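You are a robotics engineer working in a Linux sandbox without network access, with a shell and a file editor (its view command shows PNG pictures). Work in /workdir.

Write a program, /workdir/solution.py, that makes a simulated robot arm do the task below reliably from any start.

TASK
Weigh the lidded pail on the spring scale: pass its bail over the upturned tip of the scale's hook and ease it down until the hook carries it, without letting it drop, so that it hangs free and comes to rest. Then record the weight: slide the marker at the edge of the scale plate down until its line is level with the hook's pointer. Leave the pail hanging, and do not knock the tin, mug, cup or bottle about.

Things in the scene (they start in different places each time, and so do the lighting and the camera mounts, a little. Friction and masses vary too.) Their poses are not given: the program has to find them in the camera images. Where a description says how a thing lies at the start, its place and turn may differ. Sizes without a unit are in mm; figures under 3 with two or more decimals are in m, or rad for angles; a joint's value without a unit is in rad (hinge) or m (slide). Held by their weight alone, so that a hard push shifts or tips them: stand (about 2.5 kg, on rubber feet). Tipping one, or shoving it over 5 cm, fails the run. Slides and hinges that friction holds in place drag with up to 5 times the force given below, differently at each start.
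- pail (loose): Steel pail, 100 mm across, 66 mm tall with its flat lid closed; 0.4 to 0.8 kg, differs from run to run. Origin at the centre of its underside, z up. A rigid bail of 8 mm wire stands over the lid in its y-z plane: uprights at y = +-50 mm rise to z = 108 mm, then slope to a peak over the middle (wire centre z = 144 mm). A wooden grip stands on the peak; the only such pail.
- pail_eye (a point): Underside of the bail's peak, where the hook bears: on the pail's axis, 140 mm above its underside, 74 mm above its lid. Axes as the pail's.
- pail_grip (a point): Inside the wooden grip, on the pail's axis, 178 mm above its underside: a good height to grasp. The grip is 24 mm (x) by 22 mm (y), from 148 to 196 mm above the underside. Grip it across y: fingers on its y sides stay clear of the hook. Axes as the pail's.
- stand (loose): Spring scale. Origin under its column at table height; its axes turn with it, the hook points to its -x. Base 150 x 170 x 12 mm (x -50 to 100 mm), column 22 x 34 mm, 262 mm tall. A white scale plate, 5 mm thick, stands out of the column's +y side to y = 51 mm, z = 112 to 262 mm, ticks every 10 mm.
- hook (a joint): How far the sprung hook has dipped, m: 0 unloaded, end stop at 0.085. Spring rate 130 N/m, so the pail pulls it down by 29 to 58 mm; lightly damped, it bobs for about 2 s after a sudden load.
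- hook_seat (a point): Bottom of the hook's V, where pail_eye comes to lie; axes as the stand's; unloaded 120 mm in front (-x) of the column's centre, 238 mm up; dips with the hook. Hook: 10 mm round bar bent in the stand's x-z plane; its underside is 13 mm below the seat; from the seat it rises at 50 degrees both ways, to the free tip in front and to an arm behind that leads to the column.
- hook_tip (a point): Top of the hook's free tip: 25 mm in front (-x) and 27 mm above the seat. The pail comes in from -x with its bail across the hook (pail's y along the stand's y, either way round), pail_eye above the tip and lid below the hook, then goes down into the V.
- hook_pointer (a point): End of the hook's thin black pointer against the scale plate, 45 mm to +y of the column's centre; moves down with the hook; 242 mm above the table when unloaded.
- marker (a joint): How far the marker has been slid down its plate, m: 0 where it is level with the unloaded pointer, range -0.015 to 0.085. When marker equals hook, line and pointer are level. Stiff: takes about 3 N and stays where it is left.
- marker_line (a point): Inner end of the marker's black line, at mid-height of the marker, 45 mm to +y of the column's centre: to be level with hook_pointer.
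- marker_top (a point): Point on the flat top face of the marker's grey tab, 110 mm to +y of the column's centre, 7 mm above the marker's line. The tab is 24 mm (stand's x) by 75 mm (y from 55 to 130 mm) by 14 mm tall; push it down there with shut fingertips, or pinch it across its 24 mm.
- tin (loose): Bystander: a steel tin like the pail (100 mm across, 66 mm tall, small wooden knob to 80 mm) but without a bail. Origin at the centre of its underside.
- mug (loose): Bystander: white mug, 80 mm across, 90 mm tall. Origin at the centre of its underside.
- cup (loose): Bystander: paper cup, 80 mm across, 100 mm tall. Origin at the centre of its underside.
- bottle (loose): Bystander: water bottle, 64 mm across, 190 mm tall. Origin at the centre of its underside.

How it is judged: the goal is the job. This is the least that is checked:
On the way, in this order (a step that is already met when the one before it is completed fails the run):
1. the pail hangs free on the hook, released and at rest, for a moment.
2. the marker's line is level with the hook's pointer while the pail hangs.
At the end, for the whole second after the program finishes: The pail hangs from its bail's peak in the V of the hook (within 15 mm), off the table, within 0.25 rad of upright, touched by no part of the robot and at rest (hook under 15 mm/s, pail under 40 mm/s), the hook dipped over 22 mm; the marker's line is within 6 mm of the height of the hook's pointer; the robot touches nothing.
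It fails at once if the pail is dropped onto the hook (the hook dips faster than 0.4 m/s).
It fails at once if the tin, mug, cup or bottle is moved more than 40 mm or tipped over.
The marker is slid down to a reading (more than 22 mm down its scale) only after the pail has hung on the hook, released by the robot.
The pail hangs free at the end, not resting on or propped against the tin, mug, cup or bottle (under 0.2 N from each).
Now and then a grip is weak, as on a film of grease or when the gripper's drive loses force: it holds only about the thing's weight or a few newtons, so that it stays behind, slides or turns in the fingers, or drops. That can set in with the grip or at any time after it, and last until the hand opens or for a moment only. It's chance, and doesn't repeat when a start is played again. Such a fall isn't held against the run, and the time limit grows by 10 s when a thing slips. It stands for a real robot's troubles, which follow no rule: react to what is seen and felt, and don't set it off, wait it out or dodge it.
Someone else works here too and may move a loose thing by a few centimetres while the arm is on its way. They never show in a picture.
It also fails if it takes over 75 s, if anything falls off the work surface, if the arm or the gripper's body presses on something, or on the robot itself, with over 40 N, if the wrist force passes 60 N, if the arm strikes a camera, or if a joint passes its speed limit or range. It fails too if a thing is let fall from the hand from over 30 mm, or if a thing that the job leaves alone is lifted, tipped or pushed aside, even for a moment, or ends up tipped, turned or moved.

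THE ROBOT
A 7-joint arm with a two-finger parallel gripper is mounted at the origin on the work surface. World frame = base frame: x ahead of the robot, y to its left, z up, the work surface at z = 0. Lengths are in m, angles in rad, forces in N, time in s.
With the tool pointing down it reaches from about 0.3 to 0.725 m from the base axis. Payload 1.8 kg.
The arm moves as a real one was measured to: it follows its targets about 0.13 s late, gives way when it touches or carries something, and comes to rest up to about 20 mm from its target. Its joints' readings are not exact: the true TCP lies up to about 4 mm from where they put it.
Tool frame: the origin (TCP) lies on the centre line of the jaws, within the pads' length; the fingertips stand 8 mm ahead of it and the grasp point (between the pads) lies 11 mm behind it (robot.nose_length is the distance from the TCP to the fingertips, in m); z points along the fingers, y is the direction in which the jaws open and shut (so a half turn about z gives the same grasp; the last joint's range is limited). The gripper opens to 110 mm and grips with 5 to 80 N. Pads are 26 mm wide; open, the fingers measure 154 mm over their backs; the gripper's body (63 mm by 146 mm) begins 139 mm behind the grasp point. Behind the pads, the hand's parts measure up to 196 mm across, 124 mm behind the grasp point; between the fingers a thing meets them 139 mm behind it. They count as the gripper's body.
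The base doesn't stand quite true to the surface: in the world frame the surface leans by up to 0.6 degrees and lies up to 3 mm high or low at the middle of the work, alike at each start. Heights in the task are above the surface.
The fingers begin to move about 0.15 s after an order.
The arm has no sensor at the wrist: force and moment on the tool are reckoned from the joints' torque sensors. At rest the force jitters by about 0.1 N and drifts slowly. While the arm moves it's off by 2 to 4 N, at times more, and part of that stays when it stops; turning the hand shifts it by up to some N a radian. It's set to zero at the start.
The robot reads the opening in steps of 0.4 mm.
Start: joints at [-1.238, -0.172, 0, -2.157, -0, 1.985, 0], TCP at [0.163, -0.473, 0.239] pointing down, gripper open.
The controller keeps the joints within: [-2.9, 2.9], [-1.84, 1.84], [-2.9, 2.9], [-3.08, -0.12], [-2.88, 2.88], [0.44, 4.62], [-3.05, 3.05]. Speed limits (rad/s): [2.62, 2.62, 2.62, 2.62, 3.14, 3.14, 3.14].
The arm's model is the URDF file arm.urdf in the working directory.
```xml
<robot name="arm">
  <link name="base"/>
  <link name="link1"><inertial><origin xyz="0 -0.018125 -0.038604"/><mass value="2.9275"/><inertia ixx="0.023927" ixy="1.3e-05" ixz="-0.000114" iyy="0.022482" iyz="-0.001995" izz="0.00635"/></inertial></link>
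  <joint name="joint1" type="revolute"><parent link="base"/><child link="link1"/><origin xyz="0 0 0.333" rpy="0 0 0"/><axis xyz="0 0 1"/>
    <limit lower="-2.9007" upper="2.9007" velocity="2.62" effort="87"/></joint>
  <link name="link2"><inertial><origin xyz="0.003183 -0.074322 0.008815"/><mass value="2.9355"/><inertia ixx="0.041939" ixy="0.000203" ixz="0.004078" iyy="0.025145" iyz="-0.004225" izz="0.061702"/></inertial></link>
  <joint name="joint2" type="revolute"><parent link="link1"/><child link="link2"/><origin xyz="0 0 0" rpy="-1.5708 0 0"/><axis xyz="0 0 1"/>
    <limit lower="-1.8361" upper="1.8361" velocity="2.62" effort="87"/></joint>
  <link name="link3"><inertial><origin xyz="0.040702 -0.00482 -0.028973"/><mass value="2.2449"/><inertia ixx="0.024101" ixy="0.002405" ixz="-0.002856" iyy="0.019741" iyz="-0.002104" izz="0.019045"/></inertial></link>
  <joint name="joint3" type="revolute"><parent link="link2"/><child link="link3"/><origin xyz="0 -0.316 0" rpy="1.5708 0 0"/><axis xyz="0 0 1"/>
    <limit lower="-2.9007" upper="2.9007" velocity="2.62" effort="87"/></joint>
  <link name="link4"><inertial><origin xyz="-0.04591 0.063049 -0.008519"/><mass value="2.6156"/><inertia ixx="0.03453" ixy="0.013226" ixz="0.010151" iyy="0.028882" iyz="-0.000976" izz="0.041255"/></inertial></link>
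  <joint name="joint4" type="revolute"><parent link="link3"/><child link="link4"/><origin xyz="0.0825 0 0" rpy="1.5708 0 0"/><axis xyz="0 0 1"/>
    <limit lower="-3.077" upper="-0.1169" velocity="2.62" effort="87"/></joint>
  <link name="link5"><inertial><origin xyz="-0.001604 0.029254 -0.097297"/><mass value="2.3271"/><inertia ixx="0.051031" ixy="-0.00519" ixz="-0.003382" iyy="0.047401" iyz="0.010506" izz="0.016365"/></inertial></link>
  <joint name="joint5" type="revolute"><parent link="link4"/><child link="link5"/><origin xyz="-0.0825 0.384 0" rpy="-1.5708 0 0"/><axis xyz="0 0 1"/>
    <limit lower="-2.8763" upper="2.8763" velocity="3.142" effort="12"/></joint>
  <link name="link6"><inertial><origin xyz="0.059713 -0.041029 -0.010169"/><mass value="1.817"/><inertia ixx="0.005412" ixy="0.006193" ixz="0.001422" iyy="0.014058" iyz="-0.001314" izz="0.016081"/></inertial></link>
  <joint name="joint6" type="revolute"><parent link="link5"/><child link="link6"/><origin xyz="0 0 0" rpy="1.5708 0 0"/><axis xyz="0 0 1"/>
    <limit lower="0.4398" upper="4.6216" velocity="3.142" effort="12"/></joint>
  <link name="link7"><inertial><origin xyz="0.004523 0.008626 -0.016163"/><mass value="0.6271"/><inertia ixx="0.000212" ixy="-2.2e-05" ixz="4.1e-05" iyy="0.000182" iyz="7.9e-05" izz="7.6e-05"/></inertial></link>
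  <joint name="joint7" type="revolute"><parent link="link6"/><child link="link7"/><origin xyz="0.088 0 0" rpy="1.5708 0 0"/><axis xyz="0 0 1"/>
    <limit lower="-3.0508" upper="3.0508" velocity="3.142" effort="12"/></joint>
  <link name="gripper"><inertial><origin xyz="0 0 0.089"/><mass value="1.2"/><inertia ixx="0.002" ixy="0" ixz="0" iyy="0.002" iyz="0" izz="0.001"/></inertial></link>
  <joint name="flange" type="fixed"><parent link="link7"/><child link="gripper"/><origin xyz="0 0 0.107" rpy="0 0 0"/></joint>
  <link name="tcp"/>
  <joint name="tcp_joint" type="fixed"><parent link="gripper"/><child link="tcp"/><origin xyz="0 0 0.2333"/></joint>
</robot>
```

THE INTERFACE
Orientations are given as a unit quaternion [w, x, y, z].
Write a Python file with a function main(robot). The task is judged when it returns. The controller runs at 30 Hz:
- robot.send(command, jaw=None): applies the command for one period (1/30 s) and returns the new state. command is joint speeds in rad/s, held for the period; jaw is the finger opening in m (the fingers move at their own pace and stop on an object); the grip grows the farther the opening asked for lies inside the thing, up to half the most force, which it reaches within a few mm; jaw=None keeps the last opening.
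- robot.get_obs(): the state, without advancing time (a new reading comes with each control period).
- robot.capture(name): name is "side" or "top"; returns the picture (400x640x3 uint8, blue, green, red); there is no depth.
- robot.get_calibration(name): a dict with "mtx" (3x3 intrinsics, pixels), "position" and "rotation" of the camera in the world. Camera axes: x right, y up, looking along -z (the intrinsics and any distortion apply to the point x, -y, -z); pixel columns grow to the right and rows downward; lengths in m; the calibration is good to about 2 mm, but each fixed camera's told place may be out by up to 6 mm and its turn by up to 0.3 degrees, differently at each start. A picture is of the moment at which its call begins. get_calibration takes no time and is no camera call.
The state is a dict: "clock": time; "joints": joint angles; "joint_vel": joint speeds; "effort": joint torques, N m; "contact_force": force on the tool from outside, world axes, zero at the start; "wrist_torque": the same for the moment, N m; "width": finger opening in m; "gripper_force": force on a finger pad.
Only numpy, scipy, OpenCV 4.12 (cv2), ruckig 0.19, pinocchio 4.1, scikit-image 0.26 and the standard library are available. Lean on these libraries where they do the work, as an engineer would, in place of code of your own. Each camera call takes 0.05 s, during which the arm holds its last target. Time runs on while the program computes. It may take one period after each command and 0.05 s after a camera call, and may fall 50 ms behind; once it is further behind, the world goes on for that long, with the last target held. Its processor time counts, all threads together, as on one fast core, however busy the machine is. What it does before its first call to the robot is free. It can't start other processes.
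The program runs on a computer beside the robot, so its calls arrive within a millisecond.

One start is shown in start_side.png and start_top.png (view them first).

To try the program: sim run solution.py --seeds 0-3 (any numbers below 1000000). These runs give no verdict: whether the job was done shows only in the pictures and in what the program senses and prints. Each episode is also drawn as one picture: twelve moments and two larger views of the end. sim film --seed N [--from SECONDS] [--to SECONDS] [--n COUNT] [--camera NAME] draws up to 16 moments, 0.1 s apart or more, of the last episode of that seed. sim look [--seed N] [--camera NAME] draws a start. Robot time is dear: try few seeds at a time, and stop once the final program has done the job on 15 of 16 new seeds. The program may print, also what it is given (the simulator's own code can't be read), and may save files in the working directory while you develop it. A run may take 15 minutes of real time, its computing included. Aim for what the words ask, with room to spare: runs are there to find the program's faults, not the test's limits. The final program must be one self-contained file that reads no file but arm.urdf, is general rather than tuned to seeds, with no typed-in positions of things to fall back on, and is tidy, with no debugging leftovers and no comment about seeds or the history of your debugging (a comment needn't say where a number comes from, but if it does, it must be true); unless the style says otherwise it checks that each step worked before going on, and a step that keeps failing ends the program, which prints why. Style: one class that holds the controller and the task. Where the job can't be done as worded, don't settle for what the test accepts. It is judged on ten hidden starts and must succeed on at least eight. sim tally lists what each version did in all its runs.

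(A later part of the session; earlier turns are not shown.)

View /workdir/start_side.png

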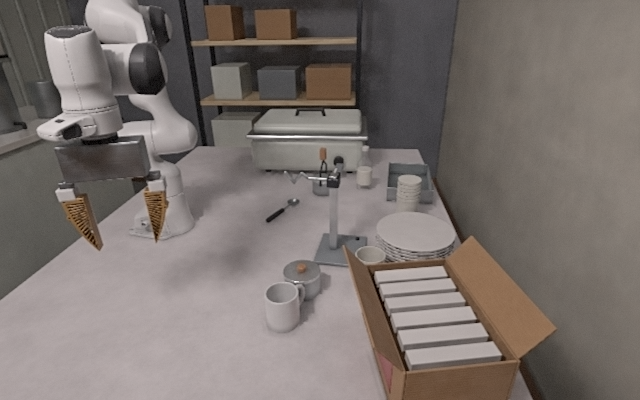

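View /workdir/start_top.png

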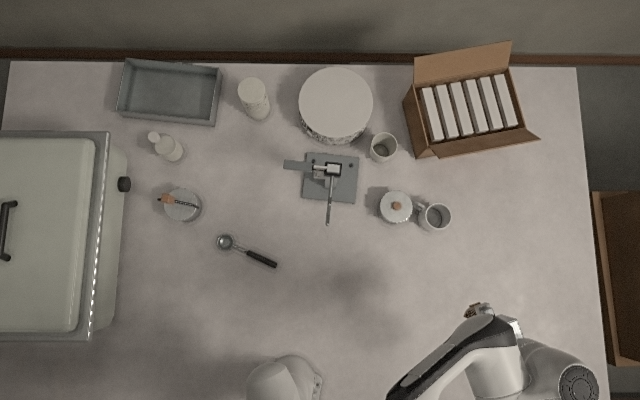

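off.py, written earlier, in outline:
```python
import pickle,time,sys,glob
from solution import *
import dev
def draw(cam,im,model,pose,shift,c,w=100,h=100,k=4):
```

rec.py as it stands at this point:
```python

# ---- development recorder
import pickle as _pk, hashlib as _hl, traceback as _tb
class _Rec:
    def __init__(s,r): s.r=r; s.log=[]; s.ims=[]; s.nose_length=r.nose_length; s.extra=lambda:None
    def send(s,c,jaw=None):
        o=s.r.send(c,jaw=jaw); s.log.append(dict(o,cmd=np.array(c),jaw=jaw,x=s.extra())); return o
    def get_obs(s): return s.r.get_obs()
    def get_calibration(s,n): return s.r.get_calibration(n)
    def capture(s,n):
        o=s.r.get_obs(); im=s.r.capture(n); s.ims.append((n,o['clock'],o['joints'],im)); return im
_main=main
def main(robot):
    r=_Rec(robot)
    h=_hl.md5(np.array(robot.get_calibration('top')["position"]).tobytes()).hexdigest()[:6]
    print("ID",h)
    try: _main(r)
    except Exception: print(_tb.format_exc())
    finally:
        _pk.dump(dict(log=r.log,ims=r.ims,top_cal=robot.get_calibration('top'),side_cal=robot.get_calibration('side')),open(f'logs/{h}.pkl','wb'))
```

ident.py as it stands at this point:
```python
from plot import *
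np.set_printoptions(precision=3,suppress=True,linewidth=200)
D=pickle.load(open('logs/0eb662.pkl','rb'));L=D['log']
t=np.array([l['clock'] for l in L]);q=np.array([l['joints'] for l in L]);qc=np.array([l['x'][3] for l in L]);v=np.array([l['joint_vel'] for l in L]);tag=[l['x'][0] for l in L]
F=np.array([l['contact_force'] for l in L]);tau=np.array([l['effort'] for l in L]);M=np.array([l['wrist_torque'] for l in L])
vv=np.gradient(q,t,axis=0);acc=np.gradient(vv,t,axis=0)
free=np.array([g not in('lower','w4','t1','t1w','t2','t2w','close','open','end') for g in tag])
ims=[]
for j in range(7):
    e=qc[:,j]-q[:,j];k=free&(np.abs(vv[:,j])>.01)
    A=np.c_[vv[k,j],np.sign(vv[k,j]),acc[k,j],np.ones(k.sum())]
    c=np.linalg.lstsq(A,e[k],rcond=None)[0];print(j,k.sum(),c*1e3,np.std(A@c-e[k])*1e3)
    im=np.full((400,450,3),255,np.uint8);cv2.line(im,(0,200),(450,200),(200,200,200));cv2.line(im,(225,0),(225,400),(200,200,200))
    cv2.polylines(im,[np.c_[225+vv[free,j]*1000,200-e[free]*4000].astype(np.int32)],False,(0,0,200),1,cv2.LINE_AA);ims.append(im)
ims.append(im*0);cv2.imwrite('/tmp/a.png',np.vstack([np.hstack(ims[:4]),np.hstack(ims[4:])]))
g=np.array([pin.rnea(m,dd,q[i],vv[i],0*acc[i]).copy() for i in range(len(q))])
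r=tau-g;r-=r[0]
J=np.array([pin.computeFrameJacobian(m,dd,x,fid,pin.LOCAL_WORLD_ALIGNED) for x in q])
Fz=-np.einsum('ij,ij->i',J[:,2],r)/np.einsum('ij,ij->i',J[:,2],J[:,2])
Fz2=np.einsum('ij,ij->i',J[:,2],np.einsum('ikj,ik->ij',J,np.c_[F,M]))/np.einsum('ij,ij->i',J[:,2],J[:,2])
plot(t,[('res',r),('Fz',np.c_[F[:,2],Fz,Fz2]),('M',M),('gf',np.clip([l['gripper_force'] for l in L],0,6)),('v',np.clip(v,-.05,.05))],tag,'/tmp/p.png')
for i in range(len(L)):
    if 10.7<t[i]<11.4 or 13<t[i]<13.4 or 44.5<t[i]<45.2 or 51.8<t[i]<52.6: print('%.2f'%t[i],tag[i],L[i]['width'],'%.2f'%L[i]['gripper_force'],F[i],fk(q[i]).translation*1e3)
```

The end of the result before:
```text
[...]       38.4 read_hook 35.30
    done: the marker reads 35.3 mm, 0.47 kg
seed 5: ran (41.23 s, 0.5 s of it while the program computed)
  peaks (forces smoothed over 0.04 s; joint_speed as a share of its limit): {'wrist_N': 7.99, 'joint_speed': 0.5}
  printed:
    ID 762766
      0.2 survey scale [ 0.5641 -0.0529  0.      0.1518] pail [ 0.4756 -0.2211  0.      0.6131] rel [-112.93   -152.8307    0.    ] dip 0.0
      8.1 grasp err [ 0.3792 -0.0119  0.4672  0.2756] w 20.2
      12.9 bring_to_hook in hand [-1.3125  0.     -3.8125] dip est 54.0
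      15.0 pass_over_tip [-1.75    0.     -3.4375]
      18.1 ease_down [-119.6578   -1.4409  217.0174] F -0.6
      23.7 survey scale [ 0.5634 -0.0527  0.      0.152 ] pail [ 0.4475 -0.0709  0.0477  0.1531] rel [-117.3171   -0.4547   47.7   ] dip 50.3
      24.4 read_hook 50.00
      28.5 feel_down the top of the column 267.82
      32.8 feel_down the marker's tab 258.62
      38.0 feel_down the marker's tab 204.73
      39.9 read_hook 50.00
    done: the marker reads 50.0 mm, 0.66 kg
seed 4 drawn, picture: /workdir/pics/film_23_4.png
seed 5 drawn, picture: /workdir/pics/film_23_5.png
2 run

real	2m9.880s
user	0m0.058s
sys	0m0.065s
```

```bash
cd /workdir; python3 plot.py 0eb662; cp /tmp/p.png /tmp/p1.png; python3 plot.py 0eb662 15 22
```

View /workdir/pics/film_23_4.png

View /tmp/p1.png

View /tmp/p.png

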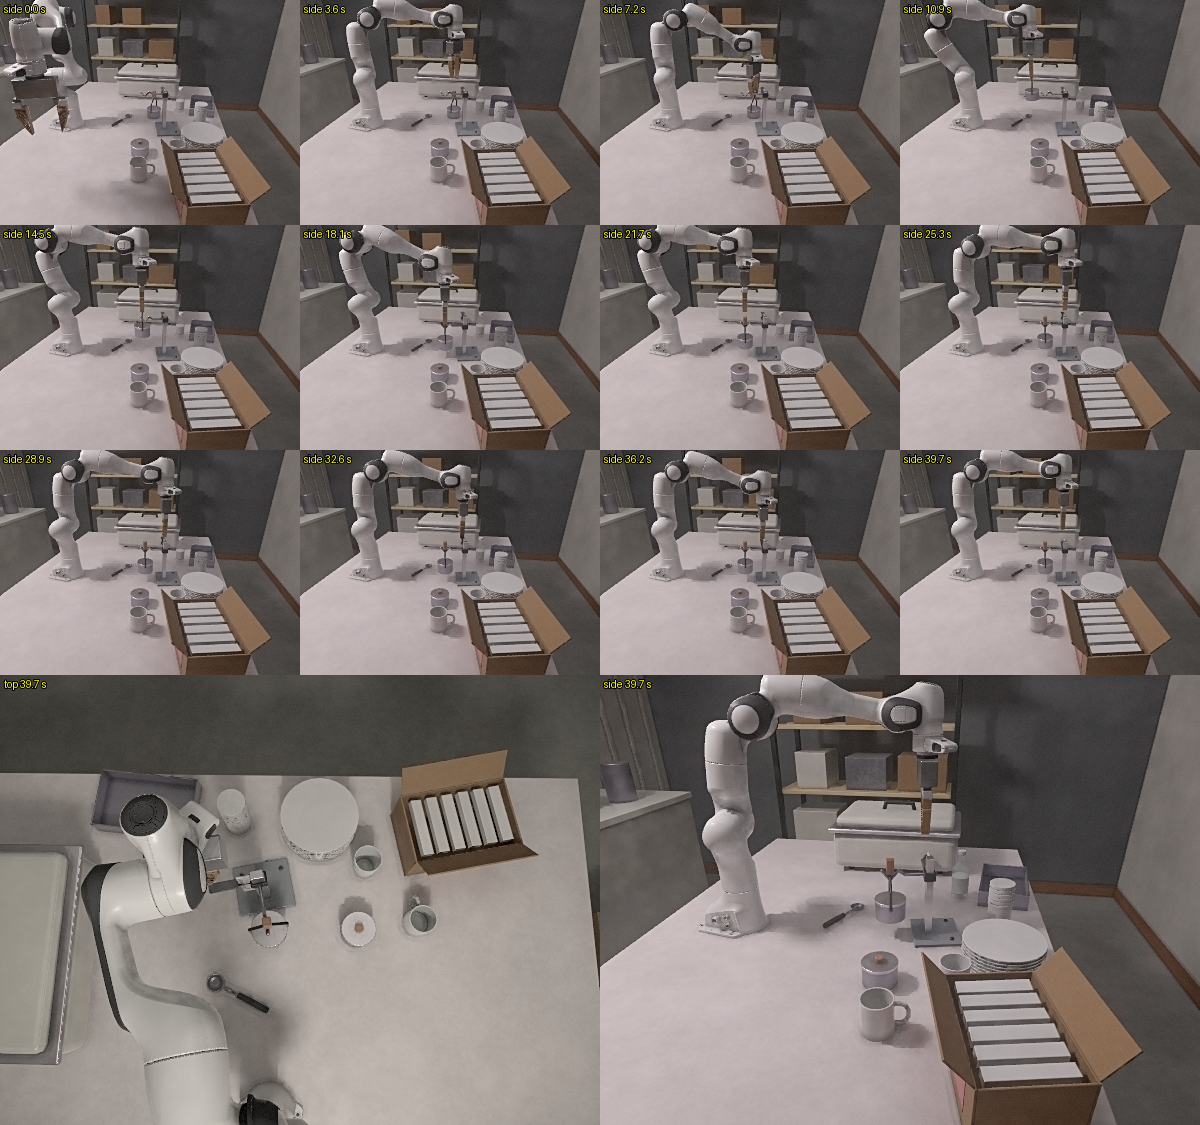

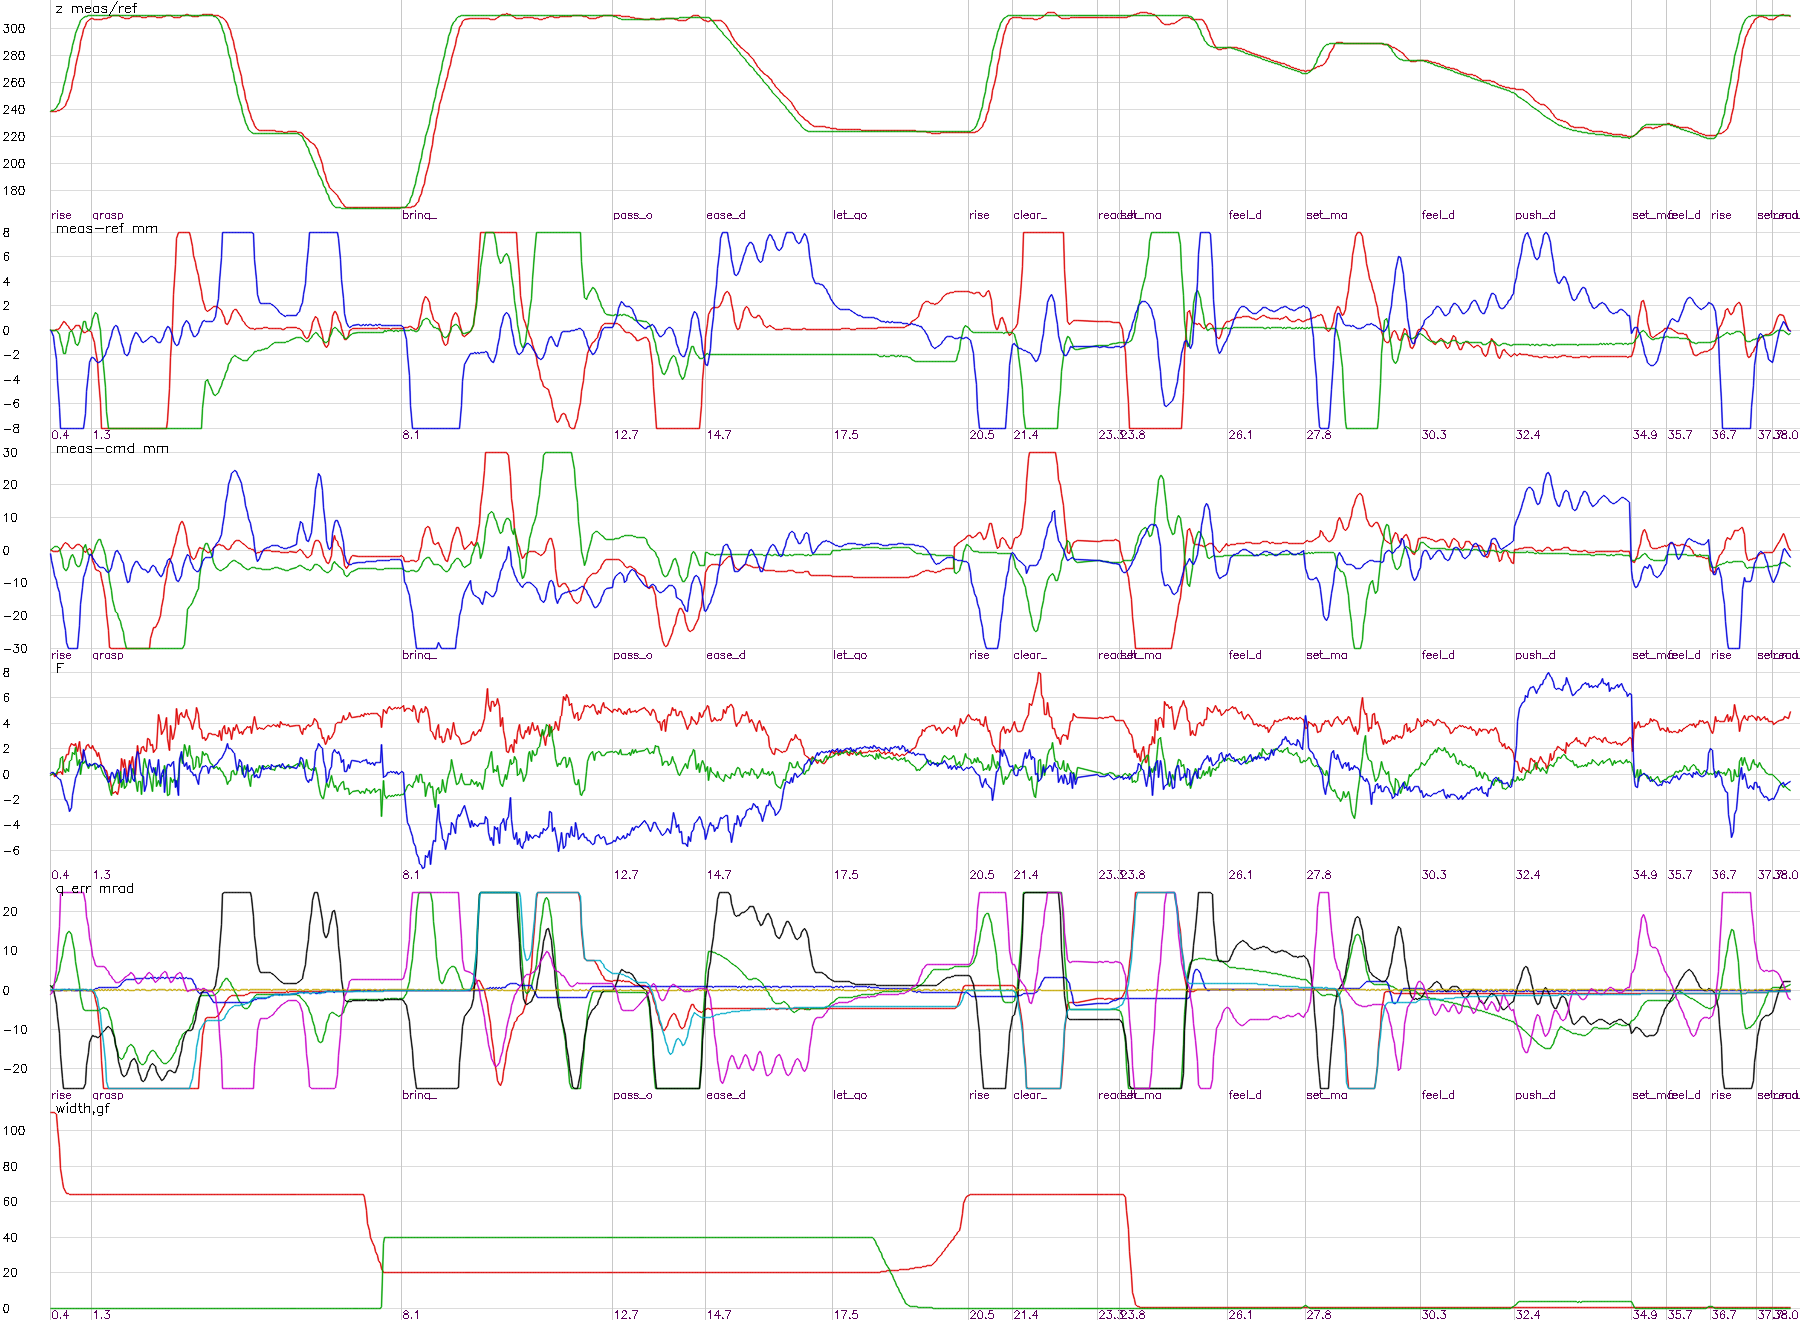

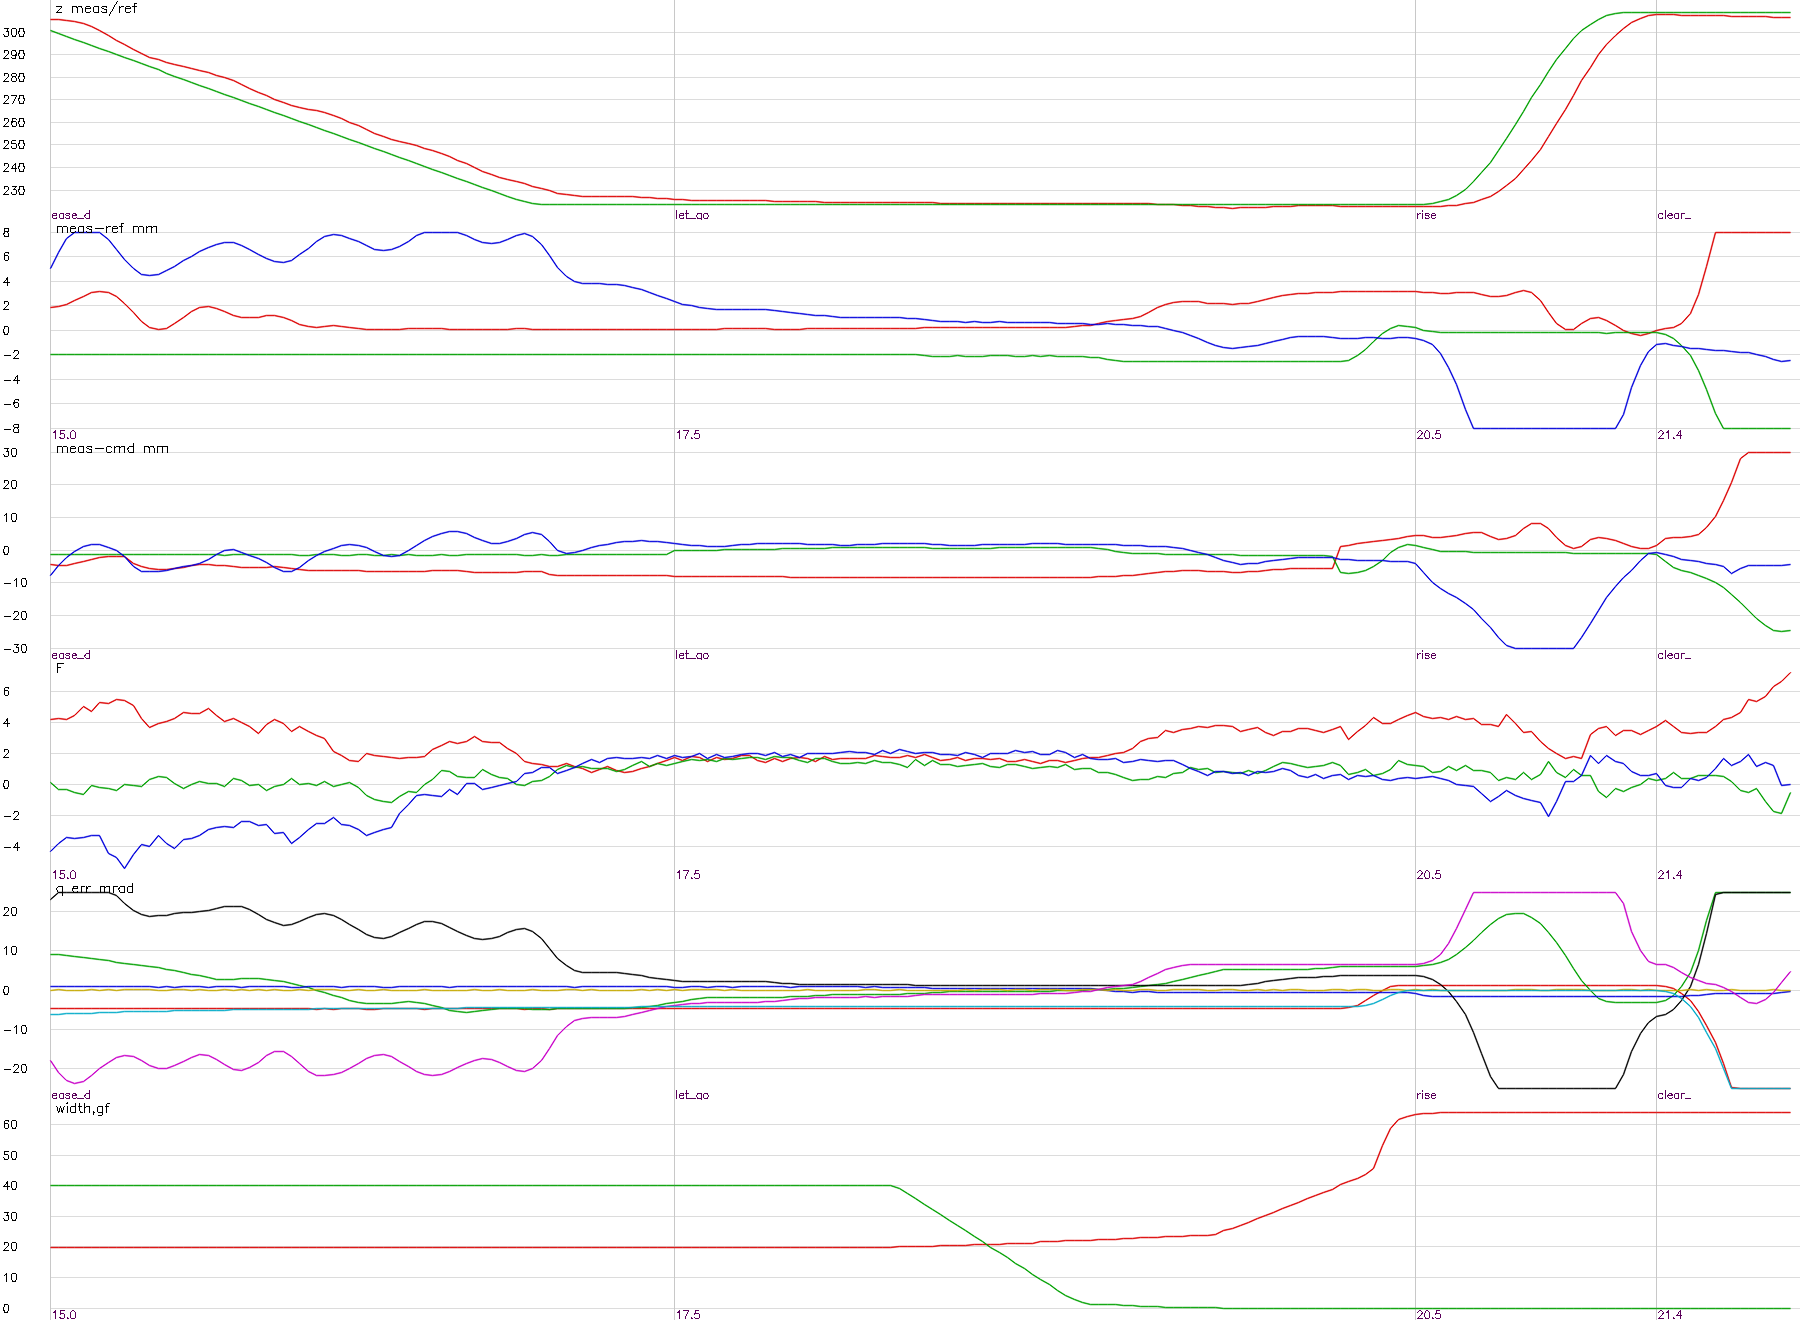

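```bash
cd /workdir; cat > chk.py <<'E'
from off import *
A=[]
for h,dip in(('0eb662',.0353),('762766',.05)):
    D=pickle.load(open(f'logs/{h}.pkl','rb'));T=camera_from(D['top_cal']);S=camera_from(D['side_cal'])
    tops=[x for x in D['ims'] if x[0]=='top'];sides=[x for x in D['ims'] if x[0]=='side']
    for k,d in((0,0),(2,dip)):
        top=np.mean([x[3] for x in tops[k:k+2]],0,dtype='f');s,ss=find_scale(T,top);sh=shade(top)
        model=np.vstack([HEAD,lowered(np.vstack([SLEEVE_TOP,HOOK]),d)]);s2=climb(lambda p: edge_score(T, sh, model, p), s[None], (0.001, 0.001, 0, 0.01))[0]
        print(s*1e3,ss,s2*1e3)
        A.append(draw(T,top,np.vstack([model,BASE]),s2,0,s2[:3]+[-.05,.02,.2],100,110,5))
    for k in(0,-1):A.append(draw(S,sides[k][3],SLEEVE_HEM,s2,0,s2[:3]+[-.06,0,.16],100,110,5))
sheet(A,4,'/tmp/a.png')
E
python3 chk.py
```

View /tmp/a.png

```text
[603.474  25.08    0.    204.752] 0.481891320423877 [604.161  24.392   0.    199.127]
[604.463  24.413   0.    215.938] 0.496094711441943 [600.838  22.788   0.    177.813]
[563.738 -52.411   0.    155.505] 0.5359978050370007 [564.113 -52.911   0.    151.755]
[563.704 -51.915   0.    155.71 ] 0.4828432036088185 [563.454 -52.728   0.    153.21 ]
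```

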